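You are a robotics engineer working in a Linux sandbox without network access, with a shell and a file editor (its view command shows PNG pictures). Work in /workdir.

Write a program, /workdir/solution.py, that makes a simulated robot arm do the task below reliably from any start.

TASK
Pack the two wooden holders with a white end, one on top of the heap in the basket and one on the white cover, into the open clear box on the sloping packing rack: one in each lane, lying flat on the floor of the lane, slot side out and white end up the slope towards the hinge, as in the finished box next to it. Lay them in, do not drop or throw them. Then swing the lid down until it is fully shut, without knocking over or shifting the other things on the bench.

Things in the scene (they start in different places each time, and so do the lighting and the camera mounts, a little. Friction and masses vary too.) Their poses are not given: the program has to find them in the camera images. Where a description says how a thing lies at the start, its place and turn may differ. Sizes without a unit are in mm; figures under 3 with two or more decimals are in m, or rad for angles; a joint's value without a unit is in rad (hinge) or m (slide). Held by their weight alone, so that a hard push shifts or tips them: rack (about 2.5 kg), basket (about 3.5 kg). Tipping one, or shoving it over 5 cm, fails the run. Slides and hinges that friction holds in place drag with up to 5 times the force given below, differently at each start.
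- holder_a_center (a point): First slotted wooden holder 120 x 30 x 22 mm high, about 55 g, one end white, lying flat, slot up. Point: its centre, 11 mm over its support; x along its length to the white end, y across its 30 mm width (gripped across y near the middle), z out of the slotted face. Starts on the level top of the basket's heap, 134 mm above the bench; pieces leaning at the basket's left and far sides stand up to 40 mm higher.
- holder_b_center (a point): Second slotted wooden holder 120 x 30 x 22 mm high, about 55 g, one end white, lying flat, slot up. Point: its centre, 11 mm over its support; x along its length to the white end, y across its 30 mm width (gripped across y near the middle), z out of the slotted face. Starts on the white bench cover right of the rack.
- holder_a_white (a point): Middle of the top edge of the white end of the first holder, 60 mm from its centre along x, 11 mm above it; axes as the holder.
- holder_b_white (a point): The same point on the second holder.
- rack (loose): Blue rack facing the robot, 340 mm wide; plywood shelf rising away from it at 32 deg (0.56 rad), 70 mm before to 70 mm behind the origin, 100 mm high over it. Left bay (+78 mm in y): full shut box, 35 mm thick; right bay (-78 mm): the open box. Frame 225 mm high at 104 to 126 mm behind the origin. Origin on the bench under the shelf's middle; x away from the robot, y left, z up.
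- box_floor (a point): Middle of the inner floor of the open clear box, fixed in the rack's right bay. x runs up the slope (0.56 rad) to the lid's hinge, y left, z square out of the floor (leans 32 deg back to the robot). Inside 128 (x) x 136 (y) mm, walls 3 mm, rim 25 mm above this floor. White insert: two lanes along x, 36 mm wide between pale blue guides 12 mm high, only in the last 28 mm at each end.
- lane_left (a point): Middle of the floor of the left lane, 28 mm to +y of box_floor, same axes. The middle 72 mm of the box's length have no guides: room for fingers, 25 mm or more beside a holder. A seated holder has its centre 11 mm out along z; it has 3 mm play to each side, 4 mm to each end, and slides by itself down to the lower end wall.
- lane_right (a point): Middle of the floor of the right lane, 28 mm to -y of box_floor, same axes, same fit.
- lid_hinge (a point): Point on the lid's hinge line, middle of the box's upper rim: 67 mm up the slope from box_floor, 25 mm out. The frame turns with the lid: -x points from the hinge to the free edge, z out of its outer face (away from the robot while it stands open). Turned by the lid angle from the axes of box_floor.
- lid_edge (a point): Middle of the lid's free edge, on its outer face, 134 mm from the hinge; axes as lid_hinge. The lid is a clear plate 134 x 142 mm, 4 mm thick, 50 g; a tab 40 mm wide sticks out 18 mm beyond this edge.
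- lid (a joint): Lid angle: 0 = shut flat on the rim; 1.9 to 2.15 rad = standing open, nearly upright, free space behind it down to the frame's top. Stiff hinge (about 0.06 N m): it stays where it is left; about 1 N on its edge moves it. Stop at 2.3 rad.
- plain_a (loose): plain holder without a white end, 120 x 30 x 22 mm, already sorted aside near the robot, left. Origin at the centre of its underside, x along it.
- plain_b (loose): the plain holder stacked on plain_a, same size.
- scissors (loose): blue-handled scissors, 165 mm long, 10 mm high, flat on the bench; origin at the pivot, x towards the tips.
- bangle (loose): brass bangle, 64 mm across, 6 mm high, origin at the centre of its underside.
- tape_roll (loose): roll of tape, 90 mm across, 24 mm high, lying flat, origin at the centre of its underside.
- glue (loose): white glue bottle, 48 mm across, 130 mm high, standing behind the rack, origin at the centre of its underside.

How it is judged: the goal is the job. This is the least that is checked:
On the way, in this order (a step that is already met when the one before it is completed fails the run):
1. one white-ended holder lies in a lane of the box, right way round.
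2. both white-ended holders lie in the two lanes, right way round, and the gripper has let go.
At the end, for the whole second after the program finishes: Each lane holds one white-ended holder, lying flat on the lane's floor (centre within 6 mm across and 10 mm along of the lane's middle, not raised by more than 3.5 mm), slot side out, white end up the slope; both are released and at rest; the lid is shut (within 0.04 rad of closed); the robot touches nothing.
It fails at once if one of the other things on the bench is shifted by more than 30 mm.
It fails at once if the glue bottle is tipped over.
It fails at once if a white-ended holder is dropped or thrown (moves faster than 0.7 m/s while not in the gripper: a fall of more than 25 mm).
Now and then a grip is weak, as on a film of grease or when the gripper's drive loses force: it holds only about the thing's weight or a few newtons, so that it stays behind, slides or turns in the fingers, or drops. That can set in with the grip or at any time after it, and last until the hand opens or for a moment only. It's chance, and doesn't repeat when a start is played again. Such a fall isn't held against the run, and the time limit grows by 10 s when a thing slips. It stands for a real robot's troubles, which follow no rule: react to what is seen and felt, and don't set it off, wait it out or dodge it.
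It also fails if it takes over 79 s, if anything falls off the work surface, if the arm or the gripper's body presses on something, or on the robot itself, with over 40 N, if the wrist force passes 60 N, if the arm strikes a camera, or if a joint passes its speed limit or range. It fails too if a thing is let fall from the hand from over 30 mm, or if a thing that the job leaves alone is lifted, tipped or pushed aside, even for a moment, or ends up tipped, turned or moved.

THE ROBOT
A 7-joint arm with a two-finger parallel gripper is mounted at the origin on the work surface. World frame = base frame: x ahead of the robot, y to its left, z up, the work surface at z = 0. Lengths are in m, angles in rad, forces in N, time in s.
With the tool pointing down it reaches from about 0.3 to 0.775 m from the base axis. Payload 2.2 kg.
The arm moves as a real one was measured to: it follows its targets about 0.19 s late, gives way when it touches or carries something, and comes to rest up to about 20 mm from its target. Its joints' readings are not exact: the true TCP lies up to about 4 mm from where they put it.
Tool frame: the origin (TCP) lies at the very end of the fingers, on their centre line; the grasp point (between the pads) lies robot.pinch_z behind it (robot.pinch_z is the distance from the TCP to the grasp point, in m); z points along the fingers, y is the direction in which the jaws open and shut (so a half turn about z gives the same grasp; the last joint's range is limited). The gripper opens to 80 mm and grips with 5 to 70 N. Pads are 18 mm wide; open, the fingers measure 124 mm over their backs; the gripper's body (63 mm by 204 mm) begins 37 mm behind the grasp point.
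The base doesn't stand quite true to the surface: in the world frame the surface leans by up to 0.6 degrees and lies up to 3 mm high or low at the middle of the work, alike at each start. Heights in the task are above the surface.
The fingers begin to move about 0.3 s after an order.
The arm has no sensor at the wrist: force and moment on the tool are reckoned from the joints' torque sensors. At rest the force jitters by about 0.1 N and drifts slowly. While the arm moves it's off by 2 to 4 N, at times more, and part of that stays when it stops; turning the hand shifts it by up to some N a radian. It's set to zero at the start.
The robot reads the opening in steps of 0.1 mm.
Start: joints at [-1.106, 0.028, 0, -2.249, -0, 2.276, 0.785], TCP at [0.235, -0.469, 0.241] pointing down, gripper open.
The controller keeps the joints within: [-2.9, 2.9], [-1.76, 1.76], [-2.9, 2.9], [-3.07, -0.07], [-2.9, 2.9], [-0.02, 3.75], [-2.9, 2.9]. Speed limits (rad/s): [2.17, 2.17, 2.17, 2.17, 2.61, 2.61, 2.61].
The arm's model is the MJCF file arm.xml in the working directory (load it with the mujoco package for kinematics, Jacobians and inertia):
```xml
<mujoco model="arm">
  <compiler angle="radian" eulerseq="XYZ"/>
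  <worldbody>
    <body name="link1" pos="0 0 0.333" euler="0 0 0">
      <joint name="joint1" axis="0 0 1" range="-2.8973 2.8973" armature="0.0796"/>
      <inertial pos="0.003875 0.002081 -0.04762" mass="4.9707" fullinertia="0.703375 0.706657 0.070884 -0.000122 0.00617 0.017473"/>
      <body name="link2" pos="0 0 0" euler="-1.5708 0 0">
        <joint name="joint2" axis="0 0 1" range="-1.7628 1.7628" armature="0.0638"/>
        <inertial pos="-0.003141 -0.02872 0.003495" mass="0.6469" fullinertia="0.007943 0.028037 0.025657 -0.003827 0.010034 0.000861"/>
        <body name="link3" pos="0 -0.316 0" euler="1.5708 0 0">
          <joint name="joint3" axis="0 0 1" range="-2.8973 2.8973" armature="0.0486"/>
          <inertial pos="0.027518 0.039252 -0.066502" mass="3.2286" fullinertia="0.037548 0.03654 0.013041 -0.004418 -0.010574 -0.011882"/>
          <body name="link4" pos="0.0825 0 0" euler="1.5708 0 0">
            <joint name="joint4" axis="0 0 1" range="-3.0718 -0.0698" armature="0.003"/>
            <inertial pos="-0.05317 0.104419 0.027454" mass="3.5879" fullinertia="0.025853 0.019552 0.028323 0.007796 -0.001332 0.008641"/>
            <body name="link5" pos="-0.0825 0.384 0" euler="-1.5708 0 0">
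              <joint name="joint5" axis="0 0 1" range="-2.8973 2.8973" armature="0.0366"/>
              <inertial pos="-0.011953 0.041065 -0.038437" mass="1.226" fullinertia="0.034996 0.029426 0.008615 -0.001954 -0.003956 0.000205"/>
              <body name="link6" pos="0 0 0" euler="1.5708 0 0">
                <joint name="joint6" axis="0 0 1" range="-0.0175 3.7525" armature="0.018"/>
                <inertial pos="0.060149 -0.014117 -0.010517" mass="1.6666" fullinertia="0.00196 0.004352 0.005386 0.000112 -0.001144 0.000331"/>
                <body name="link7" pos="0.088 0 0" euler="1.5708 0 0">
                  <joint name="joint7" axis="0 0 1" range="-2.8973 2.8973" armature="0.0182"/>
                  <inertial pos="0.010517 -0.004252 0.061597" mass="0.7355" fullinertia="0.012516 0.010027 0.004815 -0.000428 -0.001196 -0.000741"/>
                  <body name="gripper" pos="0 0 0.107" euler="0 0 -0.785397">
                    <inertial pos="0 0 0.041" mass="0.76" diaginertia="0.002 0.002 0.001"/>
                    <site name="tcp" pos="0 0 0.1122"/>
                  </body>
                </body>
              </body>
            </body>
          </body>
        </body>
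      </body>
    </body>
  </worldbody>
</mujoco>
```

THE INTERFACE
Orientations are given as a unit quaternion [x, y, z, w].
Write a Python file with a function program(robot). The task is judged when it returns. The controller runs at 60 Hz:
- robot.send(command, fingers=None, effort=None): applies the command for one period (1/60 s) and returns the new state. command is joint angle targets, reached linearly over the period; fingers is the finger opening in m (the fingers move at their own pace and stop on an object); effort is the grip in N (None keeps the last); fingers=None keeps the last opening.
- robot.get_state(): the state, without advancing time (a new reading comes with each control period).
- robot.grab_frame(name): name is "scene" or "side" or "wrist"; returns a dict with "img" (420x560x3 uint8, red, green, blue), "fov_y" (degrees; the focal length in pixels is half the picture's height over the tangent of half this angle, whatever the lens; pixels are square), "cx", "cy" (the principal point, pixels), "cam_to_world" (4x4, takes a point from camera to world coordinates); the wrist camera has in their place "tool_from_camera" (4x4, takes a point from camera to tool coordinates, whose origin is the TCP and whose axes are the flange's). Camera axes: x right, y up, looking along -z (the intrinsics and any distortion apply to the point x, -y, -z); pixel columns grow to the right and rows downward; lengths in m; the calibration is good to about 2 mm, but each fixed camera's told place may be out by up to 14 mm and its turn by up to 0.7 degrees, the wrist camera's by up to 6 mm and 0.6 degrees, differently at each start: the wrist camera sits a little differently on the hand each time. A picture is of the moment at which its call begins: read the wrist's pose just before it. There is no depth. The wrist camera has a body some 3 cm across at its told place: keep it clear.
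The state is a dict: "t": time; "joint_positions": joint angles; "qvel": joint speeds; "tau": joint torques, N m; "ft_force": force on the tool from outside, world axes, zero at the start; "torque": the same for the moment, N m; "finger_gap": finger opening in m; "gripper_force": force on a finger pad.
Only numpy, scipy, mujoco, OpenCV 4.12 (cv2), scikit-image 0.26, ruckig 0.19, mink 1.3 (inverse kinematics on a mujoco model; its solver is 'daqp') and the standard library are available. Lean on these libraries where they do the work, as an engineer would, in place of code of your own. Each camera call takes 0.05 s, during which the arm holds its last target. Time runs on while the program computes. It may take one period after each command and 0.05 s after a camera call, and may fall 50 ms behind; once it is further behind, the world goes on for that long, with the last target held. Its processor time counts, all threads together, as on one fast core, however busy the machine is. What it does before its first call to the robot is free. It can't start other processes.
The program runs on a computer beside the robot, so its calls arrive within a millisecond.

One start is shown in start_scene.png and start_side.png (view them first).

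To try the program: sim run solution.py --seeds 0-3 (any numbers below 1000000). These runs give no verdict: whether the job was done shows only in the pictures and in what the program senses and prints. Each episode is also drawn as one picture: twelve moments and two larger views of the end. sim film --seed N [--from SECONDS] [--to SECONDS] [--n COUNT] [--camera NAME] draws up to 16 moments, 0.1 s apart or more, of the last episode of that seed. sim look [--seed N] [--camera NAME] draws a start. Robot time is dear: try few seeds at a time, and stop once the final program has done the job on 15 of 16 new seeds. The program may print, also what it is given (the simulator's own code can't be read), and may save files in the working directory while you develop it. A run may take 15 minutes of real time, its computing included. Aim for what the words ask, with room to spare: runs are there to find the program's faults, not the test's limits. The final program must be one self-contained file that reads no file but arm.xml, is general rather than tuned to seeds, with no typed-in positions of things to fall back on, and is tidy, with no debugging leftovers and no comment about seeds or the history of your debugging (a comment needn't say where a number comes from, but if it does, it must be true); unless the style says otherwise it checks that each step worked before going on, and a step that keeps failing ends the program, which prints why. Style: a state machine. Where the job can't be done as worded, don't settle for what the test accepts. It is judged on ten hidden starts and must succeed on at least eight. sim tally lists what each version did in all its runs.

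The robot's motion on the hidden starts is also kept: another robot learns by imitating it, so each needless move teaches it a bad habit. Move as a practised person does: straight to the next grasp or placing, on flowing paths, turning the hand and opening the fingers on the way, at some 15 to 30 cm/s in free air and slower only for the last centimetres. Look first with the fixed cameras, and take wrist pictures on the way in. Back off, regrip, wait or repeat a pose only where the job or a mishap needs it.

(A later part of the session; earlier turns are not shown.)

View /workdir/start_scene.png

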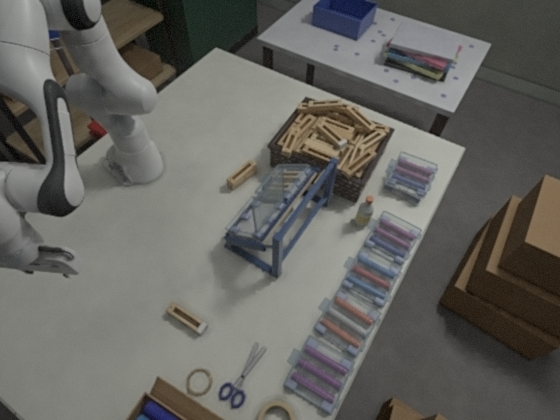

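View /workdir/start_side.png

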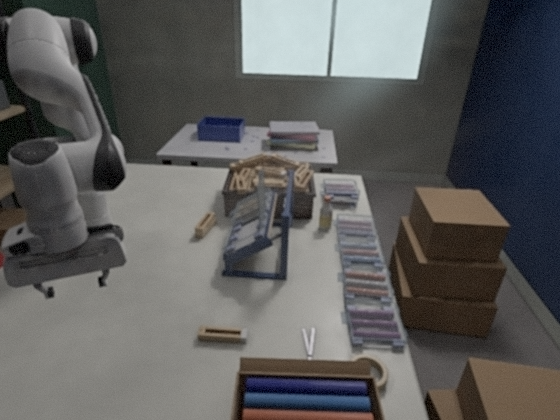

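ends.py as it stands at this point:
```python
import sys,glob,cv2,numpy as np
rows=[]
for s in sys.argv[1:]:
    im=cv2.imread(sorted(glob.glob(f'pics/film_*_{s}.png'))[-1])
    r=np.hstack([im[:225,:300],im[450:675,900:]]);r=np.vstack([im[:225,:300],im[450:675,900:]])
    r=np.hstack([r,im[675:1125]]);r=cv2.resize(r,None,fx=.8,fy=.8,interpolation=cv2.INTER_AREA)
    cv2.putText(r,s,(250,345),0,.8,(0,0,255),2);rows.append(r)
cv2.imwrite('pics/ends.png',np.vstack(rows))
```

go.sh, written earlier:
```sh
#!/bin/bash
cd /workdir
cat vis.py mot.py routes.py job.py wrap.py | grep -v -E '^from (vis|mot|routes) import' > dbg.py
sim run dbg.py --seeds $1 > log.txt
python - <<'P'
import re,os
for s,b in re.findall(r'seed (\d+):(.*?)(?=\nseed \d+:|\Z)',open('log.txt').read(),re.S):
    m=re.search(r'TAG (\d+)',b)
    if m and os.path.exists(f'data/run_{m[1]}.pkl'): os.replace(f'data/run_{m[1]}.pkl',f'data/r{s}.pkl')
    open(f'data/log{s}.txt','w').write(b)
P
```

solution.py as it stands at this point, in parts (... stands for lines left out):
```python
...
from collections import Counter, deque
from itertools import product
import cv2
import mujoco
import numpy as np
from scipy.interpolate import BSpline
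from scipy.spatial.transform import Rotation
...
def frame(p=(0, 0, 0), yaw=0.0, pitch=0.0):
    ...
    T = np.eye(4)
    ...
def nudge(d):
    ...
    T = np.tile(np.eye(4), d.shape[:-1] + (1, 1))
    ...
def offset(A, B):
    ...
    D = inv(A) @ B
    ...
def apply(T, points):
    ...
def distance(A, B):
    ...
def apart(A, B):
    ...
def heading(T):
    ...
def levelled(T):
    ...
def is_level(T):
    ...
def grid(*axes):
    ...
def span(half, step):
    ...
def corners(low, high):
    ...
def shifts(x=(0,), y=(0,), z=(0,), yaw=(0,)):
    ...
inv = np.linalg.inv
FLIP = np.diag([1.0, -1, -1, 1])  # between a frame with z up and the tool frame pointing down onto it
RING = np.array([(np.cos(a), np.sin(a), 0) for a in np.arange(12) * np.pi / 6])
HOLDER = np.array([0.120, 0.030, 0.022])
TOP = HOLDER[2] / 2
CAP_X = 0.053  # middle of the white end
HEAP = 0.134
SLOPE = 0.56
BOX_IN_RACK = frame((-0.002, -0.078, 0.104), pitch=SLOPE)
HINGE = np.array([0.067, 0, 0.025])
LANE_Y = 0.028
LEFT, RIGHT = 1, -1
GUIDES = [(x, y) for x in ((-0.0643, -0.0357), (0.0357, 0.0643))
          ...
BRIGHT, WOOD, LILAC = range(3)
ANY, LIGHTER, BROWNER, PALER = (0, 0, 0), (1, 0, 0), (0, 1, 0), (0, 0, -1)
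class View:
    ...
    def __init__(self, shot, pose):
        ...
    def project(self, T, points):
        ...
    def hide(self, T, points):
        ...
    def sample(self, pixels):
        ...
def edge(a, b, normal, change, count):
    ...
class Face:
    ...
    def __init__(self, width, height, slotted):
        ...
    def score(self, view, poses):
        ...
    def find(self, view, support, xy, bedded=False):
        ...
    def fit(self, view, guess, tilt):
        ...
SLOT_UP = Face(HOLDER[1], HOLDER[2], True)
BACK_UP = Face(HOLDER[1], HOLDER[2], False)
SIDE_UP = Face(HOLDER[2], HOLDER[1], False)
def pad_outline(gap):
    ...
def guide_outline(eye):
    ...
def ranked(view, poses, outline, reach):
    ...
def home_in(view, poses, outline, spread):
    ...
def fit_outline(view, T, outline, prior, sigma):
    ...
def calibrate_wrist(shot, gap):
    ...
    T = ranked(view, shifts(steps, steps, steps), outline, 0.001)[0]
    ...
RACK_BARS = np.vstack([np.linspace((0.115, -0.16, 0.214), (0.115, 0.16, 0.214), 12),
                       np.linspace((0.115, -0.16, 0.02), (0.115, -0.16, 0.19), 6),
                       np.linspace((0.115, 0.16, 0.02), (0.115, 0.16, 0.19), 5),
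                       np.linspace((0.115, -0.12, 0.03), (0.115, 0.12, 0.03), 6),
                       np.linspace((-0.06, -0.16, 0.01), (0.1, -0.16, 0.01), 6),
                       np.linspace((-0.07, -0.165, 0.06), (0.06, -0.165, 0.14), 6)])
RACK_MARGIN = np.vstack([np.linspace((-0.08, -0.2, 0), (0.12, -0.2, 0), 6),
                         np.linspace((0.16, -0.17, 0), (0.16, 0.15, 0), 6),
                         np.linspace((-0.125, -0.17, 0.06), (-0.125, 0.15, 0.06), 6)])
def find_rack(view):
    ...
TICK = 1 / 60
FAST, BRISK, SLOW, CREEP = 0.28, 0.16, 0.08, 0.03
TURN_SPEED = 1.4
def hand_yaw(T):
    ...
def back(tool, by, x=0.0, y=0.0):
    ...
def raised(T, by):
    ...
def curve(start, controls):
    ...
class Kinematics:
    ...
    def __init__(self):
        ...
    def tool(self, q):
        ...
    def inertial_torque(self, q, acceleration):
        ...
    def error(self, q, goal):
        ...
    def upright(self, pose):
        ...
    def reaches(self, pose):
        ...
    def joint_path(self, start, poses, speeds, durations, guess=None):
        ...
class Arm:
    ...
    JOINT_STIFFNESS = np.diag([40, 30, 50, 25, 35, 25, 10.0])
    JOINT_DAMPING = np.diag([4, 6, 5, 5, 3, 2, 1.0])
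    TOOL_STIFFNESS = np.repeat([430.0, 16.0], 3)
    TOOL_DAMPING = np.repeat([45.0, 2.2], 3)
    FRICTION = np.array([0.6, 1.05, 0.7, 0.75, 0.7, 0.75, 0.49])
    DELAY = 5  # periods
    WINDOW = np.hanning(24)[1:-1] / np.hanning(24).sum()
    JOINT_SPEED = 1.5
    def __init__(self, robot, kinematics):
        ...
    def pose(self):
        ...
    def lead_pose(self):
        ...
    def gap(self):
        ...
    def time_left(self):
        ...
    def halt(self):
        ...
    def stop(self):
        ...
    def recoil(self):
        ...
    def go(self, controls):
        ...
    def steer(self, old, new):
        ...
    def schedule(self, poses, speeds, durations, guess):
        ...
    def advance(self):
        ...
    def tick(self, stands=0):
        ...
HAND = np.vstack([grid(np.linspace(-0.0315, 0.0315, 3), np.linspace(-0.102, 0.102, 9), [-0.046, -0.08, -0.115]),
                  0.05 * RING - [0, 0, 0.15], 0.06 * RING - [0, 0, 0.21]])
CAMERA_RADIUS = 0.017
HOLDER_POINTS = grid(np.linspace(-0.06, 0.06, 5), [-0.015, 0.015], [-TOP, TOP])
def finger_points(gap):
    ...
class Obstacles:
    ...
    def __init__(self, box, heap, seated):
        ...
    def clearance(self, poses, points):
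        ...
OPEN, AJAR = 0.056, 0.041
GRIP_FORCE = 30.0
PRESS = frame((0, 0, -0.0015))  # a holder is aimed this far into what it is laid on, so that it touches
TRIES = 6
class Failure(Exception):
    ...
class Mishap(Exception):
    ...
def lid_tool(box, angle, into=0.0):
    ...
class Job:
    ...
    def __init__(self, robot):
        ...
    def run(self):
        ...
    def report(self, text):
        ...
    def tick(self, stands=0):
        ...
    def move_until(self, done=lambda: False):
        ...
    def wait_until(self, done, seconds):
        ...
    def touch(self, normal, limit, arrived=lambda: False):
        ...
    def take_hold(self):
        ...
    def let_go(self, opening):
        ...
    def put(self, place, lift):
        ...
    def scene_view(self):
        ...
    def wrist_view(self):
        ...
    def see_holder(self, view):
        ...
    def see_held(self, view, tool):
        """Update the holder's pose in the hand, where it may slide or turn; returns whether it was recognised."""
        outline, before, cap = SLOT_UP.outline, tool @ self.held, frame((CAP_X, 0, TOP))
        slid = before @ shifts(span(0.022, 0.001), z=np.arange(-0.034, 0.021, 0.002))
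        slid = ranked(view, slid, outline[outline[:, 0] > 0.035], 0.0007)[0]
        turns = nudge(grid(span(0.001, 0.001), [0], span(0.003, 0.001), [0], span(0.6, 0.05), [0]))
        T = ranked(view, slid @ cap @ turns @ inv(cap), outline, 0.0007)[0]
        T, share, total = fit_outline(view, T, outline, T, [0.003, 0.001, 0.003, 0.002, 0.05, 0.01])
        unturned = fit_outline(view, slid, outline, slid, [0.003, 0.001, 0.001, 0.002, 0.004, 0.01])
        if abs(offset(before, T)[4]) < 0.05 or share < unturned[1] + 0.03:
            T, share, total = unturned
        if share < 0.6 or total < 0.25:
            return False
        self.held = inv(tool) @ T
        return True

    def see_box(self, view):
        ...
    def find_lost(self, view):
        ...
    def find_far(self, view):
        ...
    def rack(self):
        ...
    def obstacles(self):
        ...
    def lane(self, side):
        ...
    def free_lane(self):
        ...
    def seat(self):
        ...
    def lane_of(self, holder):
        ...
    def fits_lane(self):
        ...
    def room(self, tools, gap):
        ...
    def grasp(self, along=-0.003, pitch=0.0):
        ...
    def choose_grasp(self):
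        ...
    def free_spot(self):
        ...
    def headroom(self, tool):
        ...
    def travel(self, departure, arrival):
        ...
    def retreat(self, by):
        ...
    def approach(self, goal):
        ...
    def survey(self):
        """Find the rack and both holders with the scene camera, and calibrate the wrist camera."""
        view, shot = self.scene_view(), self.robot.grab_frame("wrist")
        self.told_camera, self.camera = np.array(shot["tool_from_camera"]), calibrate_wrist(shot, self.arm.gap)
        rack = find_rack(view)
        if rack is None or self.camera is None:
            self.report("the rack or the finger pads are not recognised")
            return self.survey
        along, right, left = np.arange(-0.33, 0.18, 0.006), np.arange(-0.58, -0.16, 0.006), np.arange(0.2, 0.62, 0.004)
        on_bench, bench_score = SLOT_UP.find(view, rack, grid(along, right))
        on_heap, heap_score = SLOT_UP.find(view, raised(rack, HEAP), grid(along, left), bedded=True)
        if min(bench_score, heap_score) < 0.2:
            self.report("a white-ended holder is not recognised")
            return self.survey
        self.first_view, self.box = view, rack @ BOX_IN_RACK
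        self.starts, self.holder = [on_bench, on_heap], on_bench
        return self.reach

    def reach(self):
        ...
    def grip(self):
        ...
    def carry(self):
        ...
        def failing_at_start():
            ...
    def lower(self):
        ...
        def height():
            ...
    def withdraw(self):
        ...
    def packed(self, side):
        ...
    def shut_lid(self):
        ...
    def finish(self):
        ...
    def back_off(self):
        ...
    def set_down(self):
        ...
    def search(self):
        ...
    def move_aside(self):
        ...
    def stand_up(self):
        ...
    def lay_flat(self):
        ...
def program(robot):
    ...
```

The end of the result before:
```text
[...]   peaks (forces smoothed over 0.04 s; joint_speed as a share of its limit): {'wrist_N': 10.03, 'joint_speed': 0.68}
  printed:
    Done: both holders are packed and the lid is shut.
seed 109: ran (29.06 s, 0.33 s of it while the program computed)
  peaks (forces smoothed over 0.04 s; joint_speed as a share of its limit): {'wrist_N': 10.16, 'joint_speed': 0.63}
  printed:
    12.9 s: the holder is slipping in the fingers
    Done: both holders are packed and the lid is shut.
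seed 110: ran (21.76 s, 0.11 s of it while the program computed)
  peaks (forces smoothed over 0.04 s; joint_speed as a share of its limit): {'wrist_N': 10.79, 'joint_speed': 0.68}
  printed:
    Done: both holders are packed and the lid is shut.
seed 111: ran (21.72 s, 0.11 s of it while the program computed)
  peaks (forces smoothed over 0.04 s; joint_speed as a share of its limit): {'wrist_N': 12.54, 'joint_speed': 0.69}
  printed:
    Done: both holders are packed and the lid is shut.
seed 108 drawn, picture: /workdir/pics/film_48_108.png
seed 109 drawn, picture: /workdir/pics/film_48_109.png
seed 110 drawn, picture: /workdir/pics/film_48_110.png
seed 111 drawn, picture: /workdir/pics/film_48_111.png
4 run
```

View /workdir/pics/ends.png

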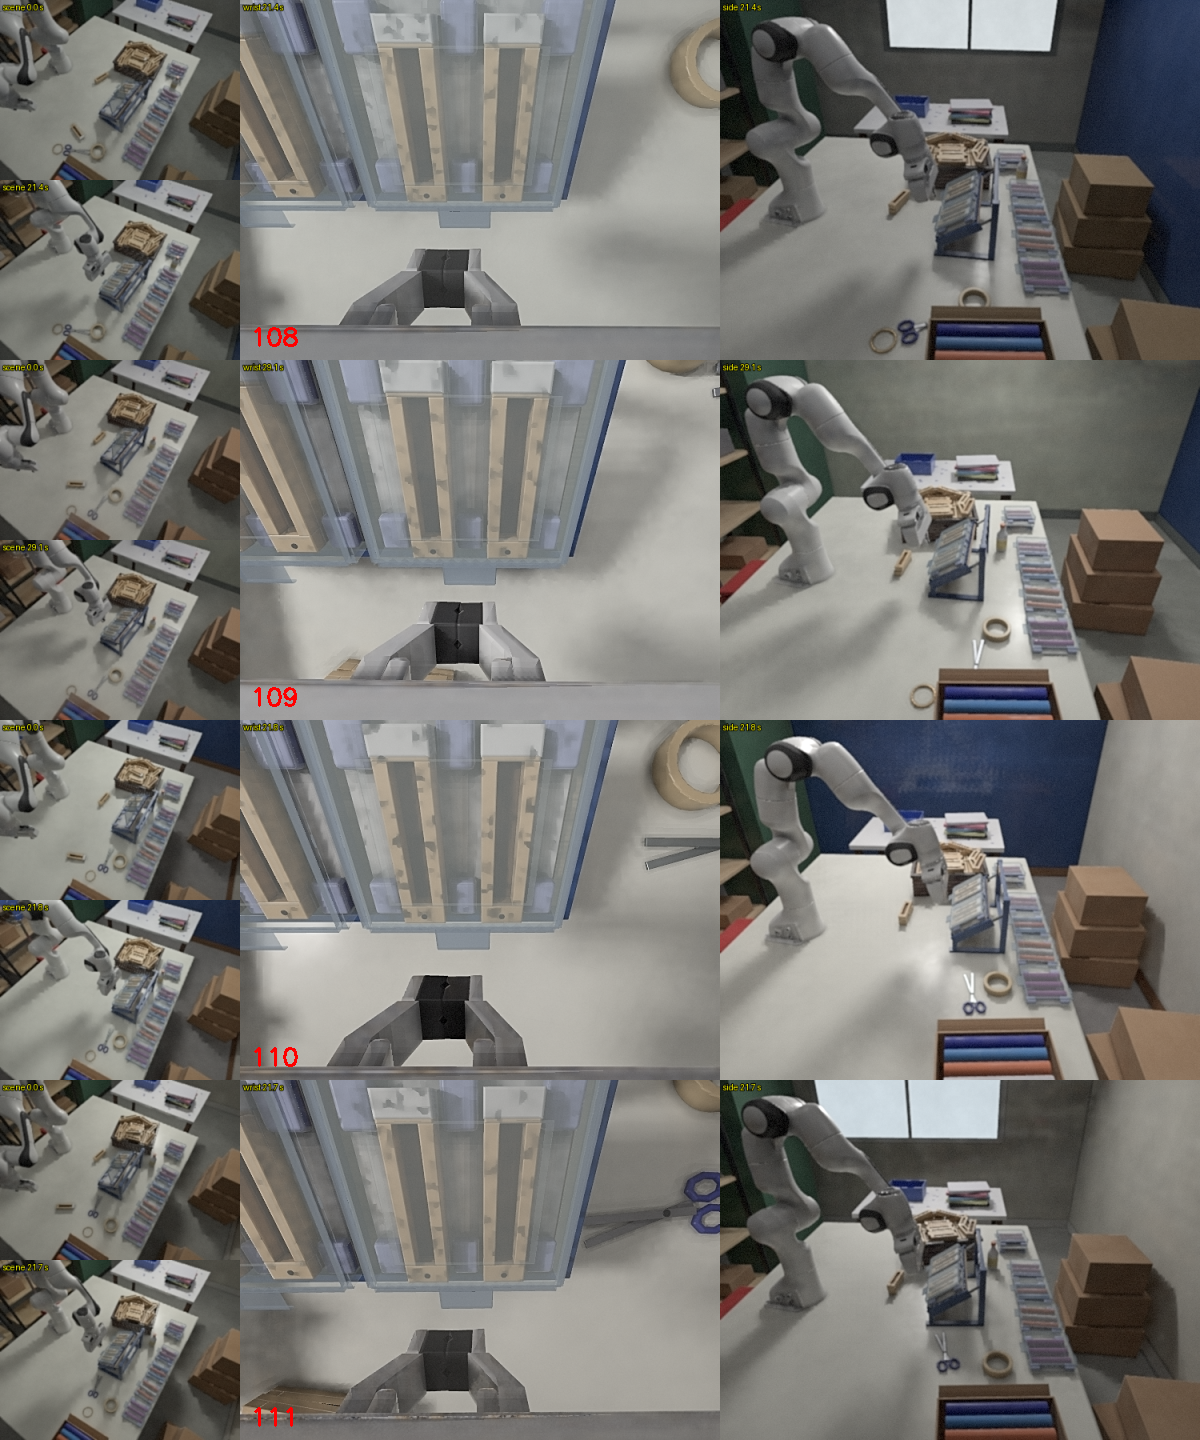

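```bash
cd /workdir && sim film --seed 109 --from 10.5 --to 18 --n 16 --camera wrist
```

```text
picture: /workdir/pics/part_1_109.png
```

View /workdir/pics/part_1_109.png

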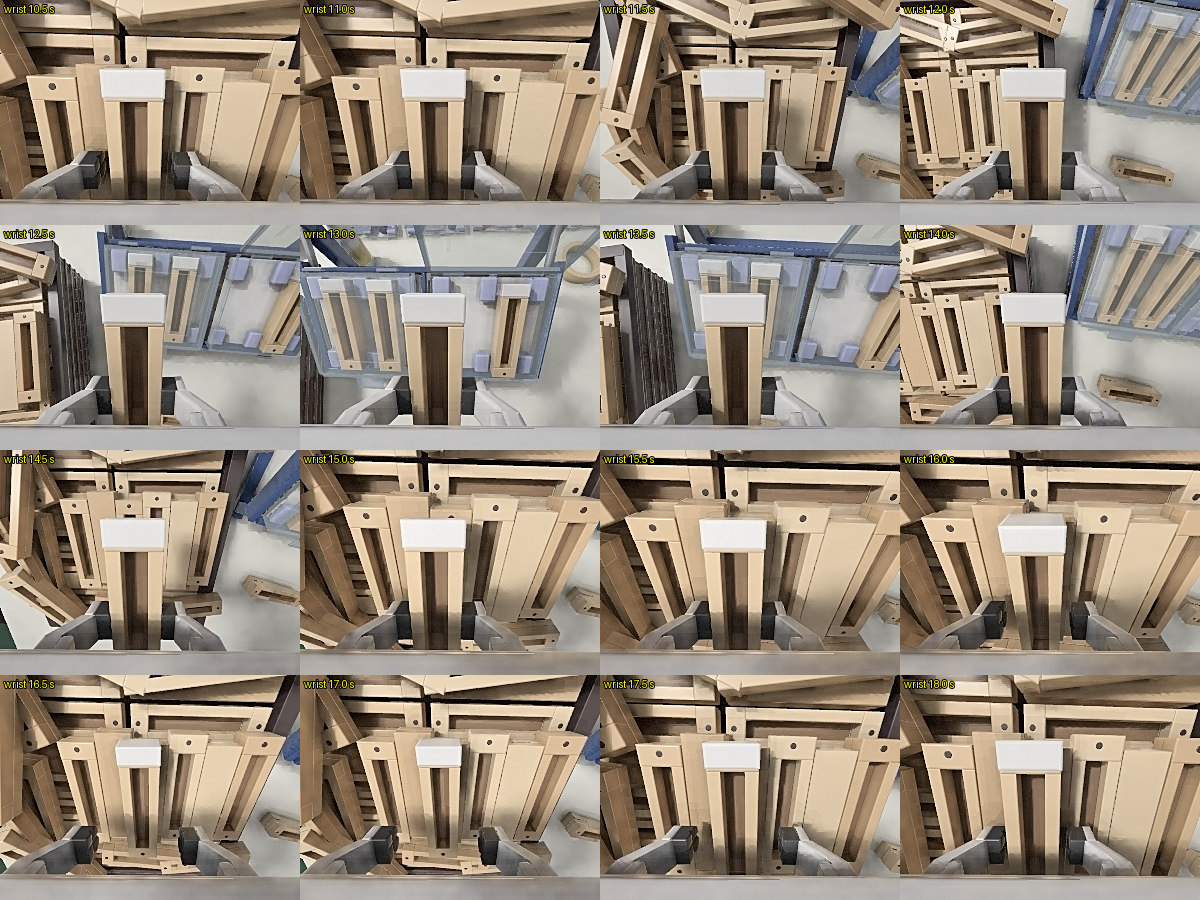

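```bash
cd /workdir && ./go.sh 109; grep -E "see_held|STATE|slip" data/log109.txt | cut -c1-150 | sed -n 8,32p; cat off.py; ls data/*.pkl
```

```text
    5.32    see_held 0.97/0.56 [-0.1  0.3 -0.6 -0.   2.5 -0.1] 30.000
    5.62    see_held 0.98/0.57 [-0.   0.2 -0.5 -0.   2.2  0.2] 30.000
    5.62 STATE lower
    6.68 STATE withdraw
    7.37 STATE reach
    9.62 STATE grip
    10.68 STATE carry
    11.30    see_held 0.83/0.47 [-1.4  0.   0.4 -1.9 -0.2  1.5] 30.000
    12.75    see_held 0.78/0.44 [-1.4  0.2 -0.1 -1.9  0.4  1.1] 30.000
    12.92    see_held 0.62/0.33 [   3.8    0.3   -6.5   -1.8 -248.7    2. ] 30.000
    12.9 s: the holder is slipping in the fingers
    12.92 STATE set_down
    15.87 STATE search
    16.82 STATE reach
    16.89 STATE grip
    18.07 STATE carry
    18.68    see_held 0.89/0.52 [ 0.3  0.   1.5  0.1 -2.9  1.6] 30.000
    20.14    see_held 0.79/0.46 [ 0.3  0.2  1.3  0.1 -2.3  0.5] 30.000
    20.31    see_held 0.90/0.53 [ 0.3  0.3  1.5  0.1 -2.2 -1.3] 30.000
    20.51    see_held 0.89/0.52 [ 0.3  0.3  1.5  0.1 -2.  -1.7] 30.000
    20.69    see_held 0.97/0.57 [ 0.3  0.3  1.6  0.1 -2.3 -0.6] 30.000
    20.94    see_held 0.89/0.52 [ 0.3  0.3  1.4  0.1 -2.2 -0.5] 30.000
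    20.94 STATE lower
    22.02 STATE withdraw
    22.71 STATE shut_lid
from dev import load
import solution as S,numpy as np,cv2,time
from solution import *
np.set_printoptions(precision=1,suppress=True,linewidth=170)
K=Kinematics()
class Rb:
    pinch_z=.0088
    def __init__(s): s.st=dict(t=0,joint_positions=np.zeros(7));s.f=None
    def get_state(s): return s.st
    def grab_frame(s,n): return s.f
last=[]
_f=S.fit_outline
def fo(*a):
    r=_f(*a);last.append(round(float(r[1]),2));return r
S.fit_outline=fo
J=Job(Rb());J.tick=lambda stands=0:None
def wview(st,f,C):
    J.arm.state=st;J.robot.f=f;J.camera=C;J.told_camera=f['tool_from_camera'];return J.wrist_view()
def overlay(img,view,T,k=1.5,o=None):
    im=cv2.resize(img[...,::-1],None,fx=k,fy=k,interpolation=cv2.INTER_CUBIC)
    if T is not None:
        for p in view.project(T,(HOLDER_OUTLINE if o is None else o)[:,:3]): cv2.circle(im,tuple(((p+.5)*k).astype(int)),1,(0,0,255),-1)
    return im
data/C1.pkl
data/drop10.pkl
data/drop10b.pkl
data/drop11.pkl
data/p1.pkl
data/r1.pkl
data/r10.pkl
data/r109.pkl
data/r11.pkl
data/r12.pkl
data/r13.pkl
data/r2.pkl
data/r20.pkl
data/r21.pkl
data/r22.pkl
data/r23.pkl
data/r24.pkl
data/r25.pkl
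data/r3.pkl
data/r4.pkl
data/r5.pkl
data/r6.pkl
data/r7.pkl
data/r8.pkl
data/r9.pkl
data/s0.pkl
data/s1.pkl
data/s10.pkl
data/s11.pkl
data/s2.pkl
data/s3.pkl
data/s4.pkl
data/s5.pkl
data/s6.pkl
data/s7.pkl
data/s8.pkl
data/s9.pkl
```

```bash
cd /workdir && cat > t10.py <<'P'
from off import *
from off import J
rows=[];ims=[]
for s in [2,3,4,5,6,7,8,9,10,12,13,20,21,22,23,24,25,109]:
    log,frs,C=load(f'r{s}');H0=None
    for n,st,f in frs:
        if n=='wrist' and st['gripper_force']>20 and abs(st['finger_gap']-.03)<.002:
            v,tool=wview(st,f,C)
            if H0 is None: H0=inv(frame((-0.006,0,-.0035))@FLIP if s<8 else J.grasp());first=True
            else: first=False
            b=tool@H0
            T,sh,tot=_f(v,b,SLOT_UP.outline,b,[0.003, 0.001, 0.001, 0.002, 0.004, 0.01]) if False else S.fit_outline(v,b,SLOT_UP.outline,b,[0.003, 0.001, 0.001, 0.002, 0.004, 0.01])
            J.held=H0;last.clear();ok=J.see_held(v,tool);e=offset(inv(tool)@T,J.held)*1e3
            rows.append((sh,*last))
            if sh<.8 or np.abs(e[:3]).max()>1.5 or abs(e[4])>30: print(s,round(st['t'],2),first,'stay %.2f'%sh,last,ok,e)
            if s==109 and 12.5<st['t']<13: ims+=[overlay(f['img'],v,T,2,SLOT_UP.outline)[150:800,350:800],overlay(f['img'],v,tool@J.held,2,SLOT_UP.outline)[150:800,350:800]]
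            H0=J.held if not(s==109 and 12.8<st['t']<13) else H0
        elif n=='wrist': H0=None
print(len(rows),np.percentile(np.array(rows),[0,2,5,25,50],axis=0)*100)
cv2.imwrite('pics/m.png',np.hstack(ims))
P
python t10.py
```

View /workdir/pics/m.png

```text
2 11.38 True stay 0.81 [0.92, 0.92] True [-1.7 -0.   0.3  0.   0.2  0.1]
3 12.8 False stay 0.79 [0.82, 0.79] True [-0.  0.  0.  0.  0. -0.]
4 3.41 True stay 0.79 [0.84, 0.79] True [-0.  0. -0.  0.  0.  0.]
4 10.97 True stay 0.75 [0.81, 0.78] True [-0.1  0.1 -0.7  0.  -0.5 -1.3]
9 13.27 False stay 0.73 [0.65, 0.77] True [ 0.4 -0.1  1.6 -0.   0.8 -7.3]
9 21.22 False stay 0.82 [0.7, 0.7] True [ 0.8 -0.3  3.4  0.  -0.4  6.2]
9 21.48 False stay 0.85 [0.78, 0.78] True [-0.3  0.2 -1.5  0.1 -1.2  4.3]
10 31.67 True stay 0.73 [0.95, 0.94] True [2.2 0.  0.  0.  0.2 0. ]
13 3.24 True stay 0.76 [0.76, 0.77] True [-0.  0. -0.  0.  0.  0.]
22 7.5 False stay 0.79 [0.79, 0.79] True [-0. -0.  0.  0. -0.  0.]
25 12.12 False stay 0.88 [0.89, 0.77] True [ 1.6 -0.7  5.7  0.  -0.2 10. ]
25 12.3 False stay 0.68 [0.67, 0.68] True [ 0. -0.  0.  0.  0. -0.]
25 12.48 False stay 0.67 [0.86, 0.83] True [ -1.8   0.8  -6.5  -0.2   2.1 -17.4]
109 12.87 False stay 0.78 [0.69, 0.62] True [   5.2    0.1   -6.7    0.2 -249.5    3.4]
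109 20.09 False stay 0.77 [0.77, 0.77] True [ 0.  0.  0. -0. -0. -0.]
230 [[66.7 65.  62. ]
 [75.6 73.5 77. ]
 [80.3 79.  79. ]
 [88.3 89.  88. ]
 [91.7 92.  92. ]]
```

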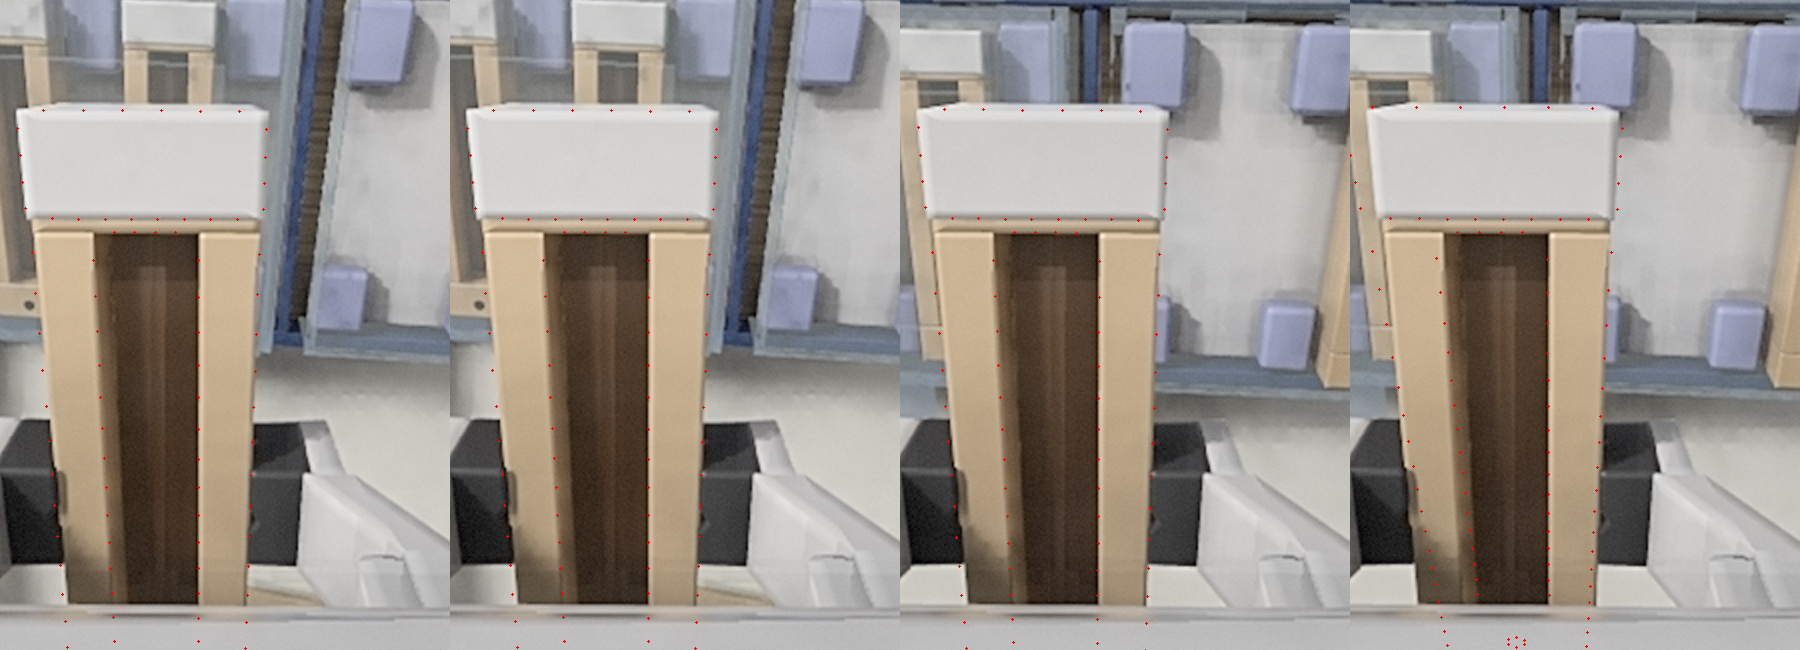

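```bash
cd /workdir && cp solution.py prev.py && python - <<'P'
s=open('solution.py').read()
a=s[s.index("        T = ranked(view, slid @ cap @ turns @ inv(cap), outline, 0.0007)[0]"):s.index("        if share < 0.6 or total < 0.25:")]
b='''        turned = ranked(view, slid @ cap @ turns @ inv(cap), outline, 0.0007)[0]
        fits = [fit_outline(view, T, outline, T, [0.003, 0.001, depth, 0.002, pitch, 0.01])
                for T, depth, pitch in ((before, 0.001, 0.004), (slid, 0.001, 0.004), (turned, 0.003, 0.05))]
        # Edges in the background can mimic a slide or a turn, so those must fit clearly better than no change.
        handicap = [0, 0.04, 0.08 if abs(offset(before, fits[2][0])[4]) > 0.05 else 1]
        T, share, total = fits[np.argmax(np.subtract([fit[1] for fit in fits], handicap))]
'''
s=s.replace(a,b);open('solution.py','w').write(s)
P
cat > t11.py <<'P'
from off import *
from off import J
import prev
rng=np.random.default_rng(1)
seqs=[]
for s in [2,3,4,5,6,7,8,9,10,12,13,20,21,22,23,24,25,109]:
    log,frs,C=load(f'r{s}');cur=[]
    for n,st,f in frs:
        if n!='wrist': continue
        if st['gripper_force']>20 and abs(st['finger_gap']-.03)<.002: cur.append((s,st['t'],*wview(st,f,C)))
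        elif cur: seqs.append(cur);cur=[]
for name,fn in (('old',prev.Job.see_held),('new',Job.see_held)):
    rng=np.random.default_rng(1);E=[];P={k:[] for k in('small slide','big slide','small turn','big turn')};tt=[]
    for q in seqs:
        J.held=inv(frame((-0.006,0,-.0035))@FLIP if q[0][0]<8 else J.grasp());H=[]
        for s,t,v,tool in q:
            t0=time.time();ok=fn(J,v,tool);tt.append(time.time()-t0);H.append(J.held)
            if not ok: print(name,'not recognised',s,t)
        o=np.array([offset(H[0],h) for h in H]);m=np.median(o,0)
        for (s,t,v,tool),e in zip(q,(o-m)*1e3):
            E.append(e)
            if np.abs(e[:3]).max()>1.5 or abs(e[4])>30: print(name,s,round(t,2),e)
        if len(q)<5: continue
        H0=H[0]@nudge(m);p=inv(J.pinch)
        for s,t,v,tool in q:
            for k,(dx,dz,dp) in zip(P,((.004,.004,0),(.015,.012,0),(.002,.002,.15),(.015,.012,.5))):
                J.held=p@nudge([0,0,0,0,rng.choice([-1,1])*rng.uniform(dp/2,dp),0])@inv(p)@H0@frame((rng.uniform(-dx,dx),0,rng.uniform(0,dz)))
                ok=fn(J,v,tool);e=offset(H0,J.held)*1e3;P[k].append((not ok,ok and (np.abs(e[:3]).max()>3 or abs(e[4])>70)))
    print(name,len(E),'std',np.std(E,0),'time',np.mean(tt),{k:(np.mean(v,0)*100) for k,v in P.items()})
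P
python t11.py
```

```text
old 5 11.62 [-0.  -0.2  4.3  0.1 -1.5  1.1]
old 9 21.22 [ 0.9 -0.3  3.7 -0.   0.1  4.9]
old 10 46.85 [-0.5  0.2 -1.6 -0.   0.3  7.1]
old 23 10.91 [-0.  -0.1  3.1  0.  -2.4  1.7]
old 25 12.12 [ 1.6 -0.6  5.3  0.1 -0.5  9.2]
old 25 12.3 [ 1.7 -0.7  5.7  0.1 -0.8  7.7]
old 109 12.87 [   5.2    0.1   -6.4   -0.2 -249.2    0.3]
old 230 std [ 0.4  0.1  0.8  0.1 16.4  1.6] time 0.03253644549328348 {'small slide': array([0. , 2.3]), 'big slide': array([0. , 2.8]), 'small turn': array([ 0. , 15.7]), 'big turn': array([ 1.4, 14.4])}
new 5 11.62 [-0.  -0.2  4.4  0.2 -2.6  1. ]
new 10 46.85 [-0.5  0.2 -1.6 -0.   0.3  7.1]
new 23 10.91 [-0.  -0.1  3.2  0.2 -3.6  1.6]
new 230 std [0.1 0.1 0.4 0.1 0.6 1.4] time 0.03660179013791292 {'small slide': array([0. , 1.4]), 'big slide': array([0. , 1.4]), 'small turn': array([ 0. , 21.8]), 'big turn': array([ 2.3, 15.3])}
```

```bash
cd /workdir && grep -n "handicap" solution.py && cp solution.py keep.py && sed -i 's/handicap = \[0, 0.04, 0.08 if/handicap = [0, 0.03, 0.05 if/' solution.py && python t11.py | grep ^new; awk 'length>120{print FNR": "length}' solution.py
```

```text
781:        handicap = [0, 0.04, 0.08 if abs(offset(before, fits[2][0])[4]) > 0.05 else 1]
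782:        T, share, total = fits[np.argmax(np.subtract([fit[1] for fit in fits], handicap))]
new 4 10.97 [   1.4    0.1   -5.8   -0.  -144.9   -1. ]
new 5 11.62 [-0.  -0.2  4.4  0.2 -2.6  1. ]
new 10 46.85 [-0.5  0.2 -1.6 -0.   0.3  7.1]
new 23 10.91 [-0.  -0.1  3.2  0.2 -3.6  1.6]
new 230 std [0.1 0.1 0.6 0.1 9.5 1.3] time 0.033598386723062264 {'small slide': array([0. , 1.4]), 'big slide': array([0. , 1.9]), 'small turn': array([ 0. , 16.2]), 'big turn': array([ 2.3, 14.4])}
```

```bash
cd /workdir && cp keep.py solution.py && sed -n 770,788p solution.py && md5sum solution.py && sim run solution.py --seeds 200-203 | tee final1.txt | grep -v drawn; python ends.py 200 201 202 203
```

View /workdir/pics/ends.png

```text

    def see_held(self, view, tool):
        """Update the holder's pose in the hand, where it may slide or turn; returns whether it was recognised."""
        outline, before, cap = SLOT_UP.outline, tool @ self.held, frame((CAP_X, 0, TOP))
        slid = before @ shifts(span(0.022, 0.001), z=np.arange(-0.034, 0.021, 0.002))
        slid = ranked(view, slid, outline[outline[:, 0] > 0.035], 0.0007)[0]
        turns = nudge(grid(span(0.001, 0.001), [0], span(0.003, 0.001), [0], span(0.6, 0.05), [0]))
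        turned = ranked(view, slid @ cap @ turns @ inv(cap), outline, 0.0007)[0]
        fits = [fit_outline(view, T, outline, T, [0.003, 0.001, depth, 0.002, pitch, 0.01])
                for T, depth, pitch in ((before, 0.001, 0.004), (slid, 0.001, 0.004), (turned, 0.003, 0.05))]
        # Edges in the background can mimic a slide or a turn, so those must fit clearly better than no change.
        handicap = [0, 0.04, 0.08 if abs(offset(before, fits[2][0])[4]) > 0.05 else 1]
        T, share, total = fits[np.argmax(np.subtract([fit[1] for fit in fits], handicap))]
        if share < 0.6 or total < 0.25:
            return False
        self.held = inv(tool) @ T
        return True

    def see_box(self, view):
a6d2226d0a696a9d58fa453f468ecfed  solution.py
seed 200: ran (22.22 s, 0.39 s of it while the program computed)
  peaks (forces smoothed over 0.04 s; joint_speed as a share of its limit): {'wrist_N': 12.75, 'joint_speed': 0.66}
  printed:
    8.9 s: the holder is not where it was expected
    Done: both holders are packed and the lid is shut.
seed 201: ran (21.63 s, 0.07 s of it while the program computed)
  peaks (forces smoothed over 0.04 s; joint_speed as a share of its limit): {'wrist_N': 10.01, 'joint_speed': 0.72}
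  printed:
    Done: both holders are packed and the lid is shut.
seed 202: ran (21.68 s, 0.08 s of it while the program computed)
  peaks (forces smoothed over 0.04 s; joint_speed as a share of its limit): {'wrist_N': 15.71, 'joint_speed': 0.74}
  printed:
    Done: both holders are packed and the lid is shut.
seed 203: ran (21.41 s, 0.07 s of it while the program computed)
  peaks (forces smoothed over 0.04 s; joint_speed as a share of its limit): {'wrist_N': 12.68, 'joint_speed': 0.66}
  printed:
    Done: both holders are packed and the lid is shut.
4 run
```

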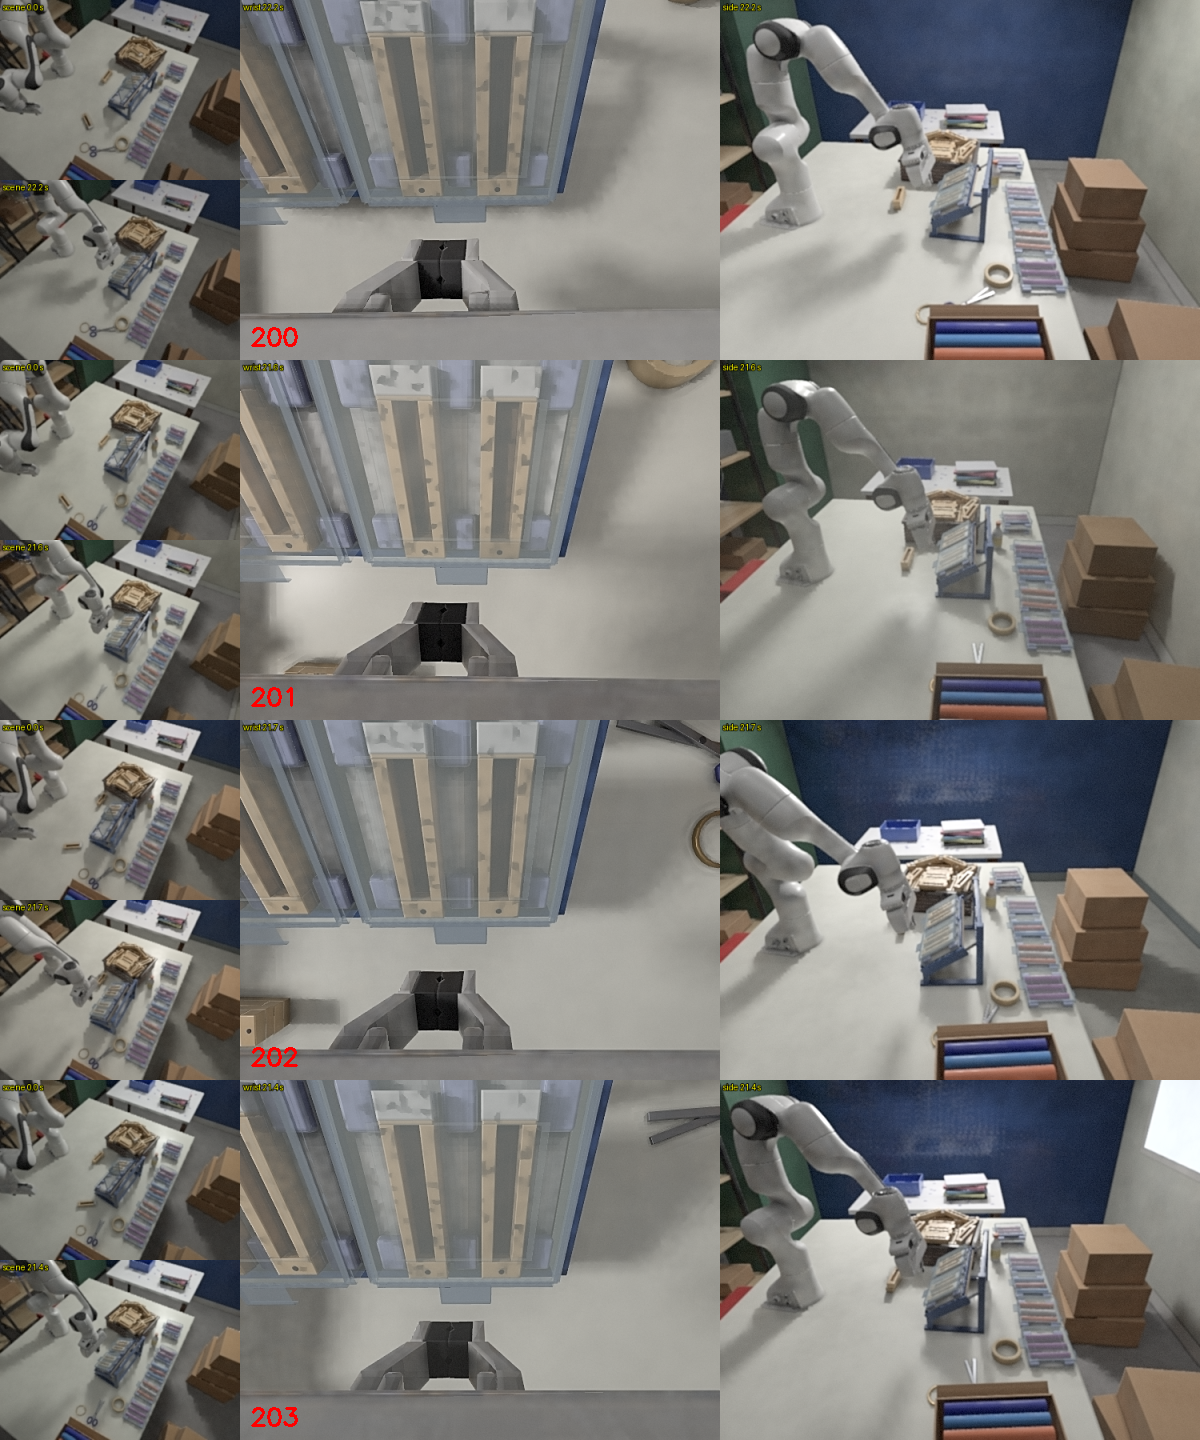

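```bash
cd /workdir && ./go.sh 200; grep -vE "see_held|see_box" data/log200.txt | cut -c1-150 | sed -n 1,45p; cat > t12.py <<'P'
from off import *
from off import J
ims=[]
for s in (200,20,24):
    log,frs,C=load(f'r{s}')
    w=[(st,f) for n,st,f in frs if n=='wrist' and 7.8<st['t']<10.2 and st['finger_gap']>.04][:3]
    ims.append(np.hstack([f['img'][...,::-1] for st,f in w]));print([st['t'] for st,f in w])
cv2.imwrite('pics/m.png',np.vstack(ims))
P
python t12.py
```

View /workdir/pics/m.png

```text
 ran (25.45 s, 0.35 s of it while the program computed)
  peaks (forces smoothed over 0.04 s; joint_speed as a share of its limit): {'wrist_N': 16.38, 'joint_speed': 0.66}
  printed:
    0.10     find 0.795 [ 461.2 -281.3   11.  -492.7    0.     0. ] True 0.030
    0.15     find 0.696 [ 482.6  385.6  145.  -331.8    0.     0. ] True 0.030
    0.15    survey [ 590.2  -18.4  104.  -100.  -560.     0. ] [ 0.4  0.5 -0.9]
    0.15 STATE reach
    0.15     go 4 2.688 enderr 0.000
    1.23     find 0.929 [ 456.2 -282.1   11.  -492.7    0.     0. ] True 0.030
    1.23    see_holder 0.85/0.85 [ 456.7 -278.7   12.  -506.5   -0.     0.2]
    1.47    see_holder 0.88/0.88 [ 456.8 -278.7   11.6 -504.    -0.9    0.2]
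    1.80    see_holder 0.99/0.99 [ 456.  -279.    11.  -502.6    0.    -0. ]
    1.80 STATE grip
    2.85 STATE carry
    2.85     go 8 3.567 enderr 0.000
    3.3 s: the holder is slipping in the fingers
    3.35 STATE set_down
    3.35     go 2 1.602 enderr 0.000
    3.4 s: the holder has slipped out of the fingers
    3.37 STATE search
    3.37     go 1 0.734 enderr 0.000
    4.17     find 0.936 [ 458.6 -282.    11.  -493.6    0.     0. ] True 0.030
    4.17    find_lost True 1.00/1.00 [ 456.4 -279.5   13.  -509.8    0.9   -0.1] True 0.030
    4.17    lane_of None 1.00/1.00 [-139.  -245.1  -31.3 -114.7  552.9 -399. ]
    4.17 STATE reach
    4.17    choose_grasp [-3.   0.  -6.8  0.   0.   0. ] 0.056
    4.17     go 2 1.564 enderr 0.000
    4.23    see_holder 1.00/1.00 [ 456.2 -279.4   12.5 -510.2    1.2   -0. ]
    4.23 STATE grip
    5.75 STATE carry
    5.75     go 8 3.567 enderr 0.000
    8.32 STATE lower
    9.32    touch False held-lane [ 0.7  0.5  1.1  0.4 -1.9  0.5]
    9.67 STATE withdraw
    9.67     go 3 1.391 enderr 0.000
    10.37    lane_of -1 0.99/0.86 [-3.4  0.5  2.2  1.5 -7.7 -1. ]
    10.37 STATE reach
    10.37     go 5 3.140 enderr 0.000
    11.78     find 0.826 [ 581.9  349.4  145.  2678.9    0.     0. ] True 0.030
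    11.78    see_holder 0.28/0.28 [ 482.6  385.6  145.  -331.8    0.     0. ]
    12.10     find 0.937 [ 484.2  390.3  145.  -331.8    0.     0. ] True 0.030
    12.10    see_holder 0.45/0.45 [ 482.6  385.6  145.  -331.8    0.     0. ]
    12.1 s: the holder is not where it was expected
    12.10 STATE search
    12.10     go 1 0.470 enderr 0.000
Traceback (most recent call last):
  File "/workdir/t12.py", line 7, in <module>
    ims.append(np.hstack([f['img'][...,::-1] for st,f in w]));print([st['t'] for st,f in w])
               ~~~~~~~~~^^^^^^^^^^^^^^^^^^^^^^^^^^^^^^^^^^^^
ValueError: need at least one array to concatenate
```

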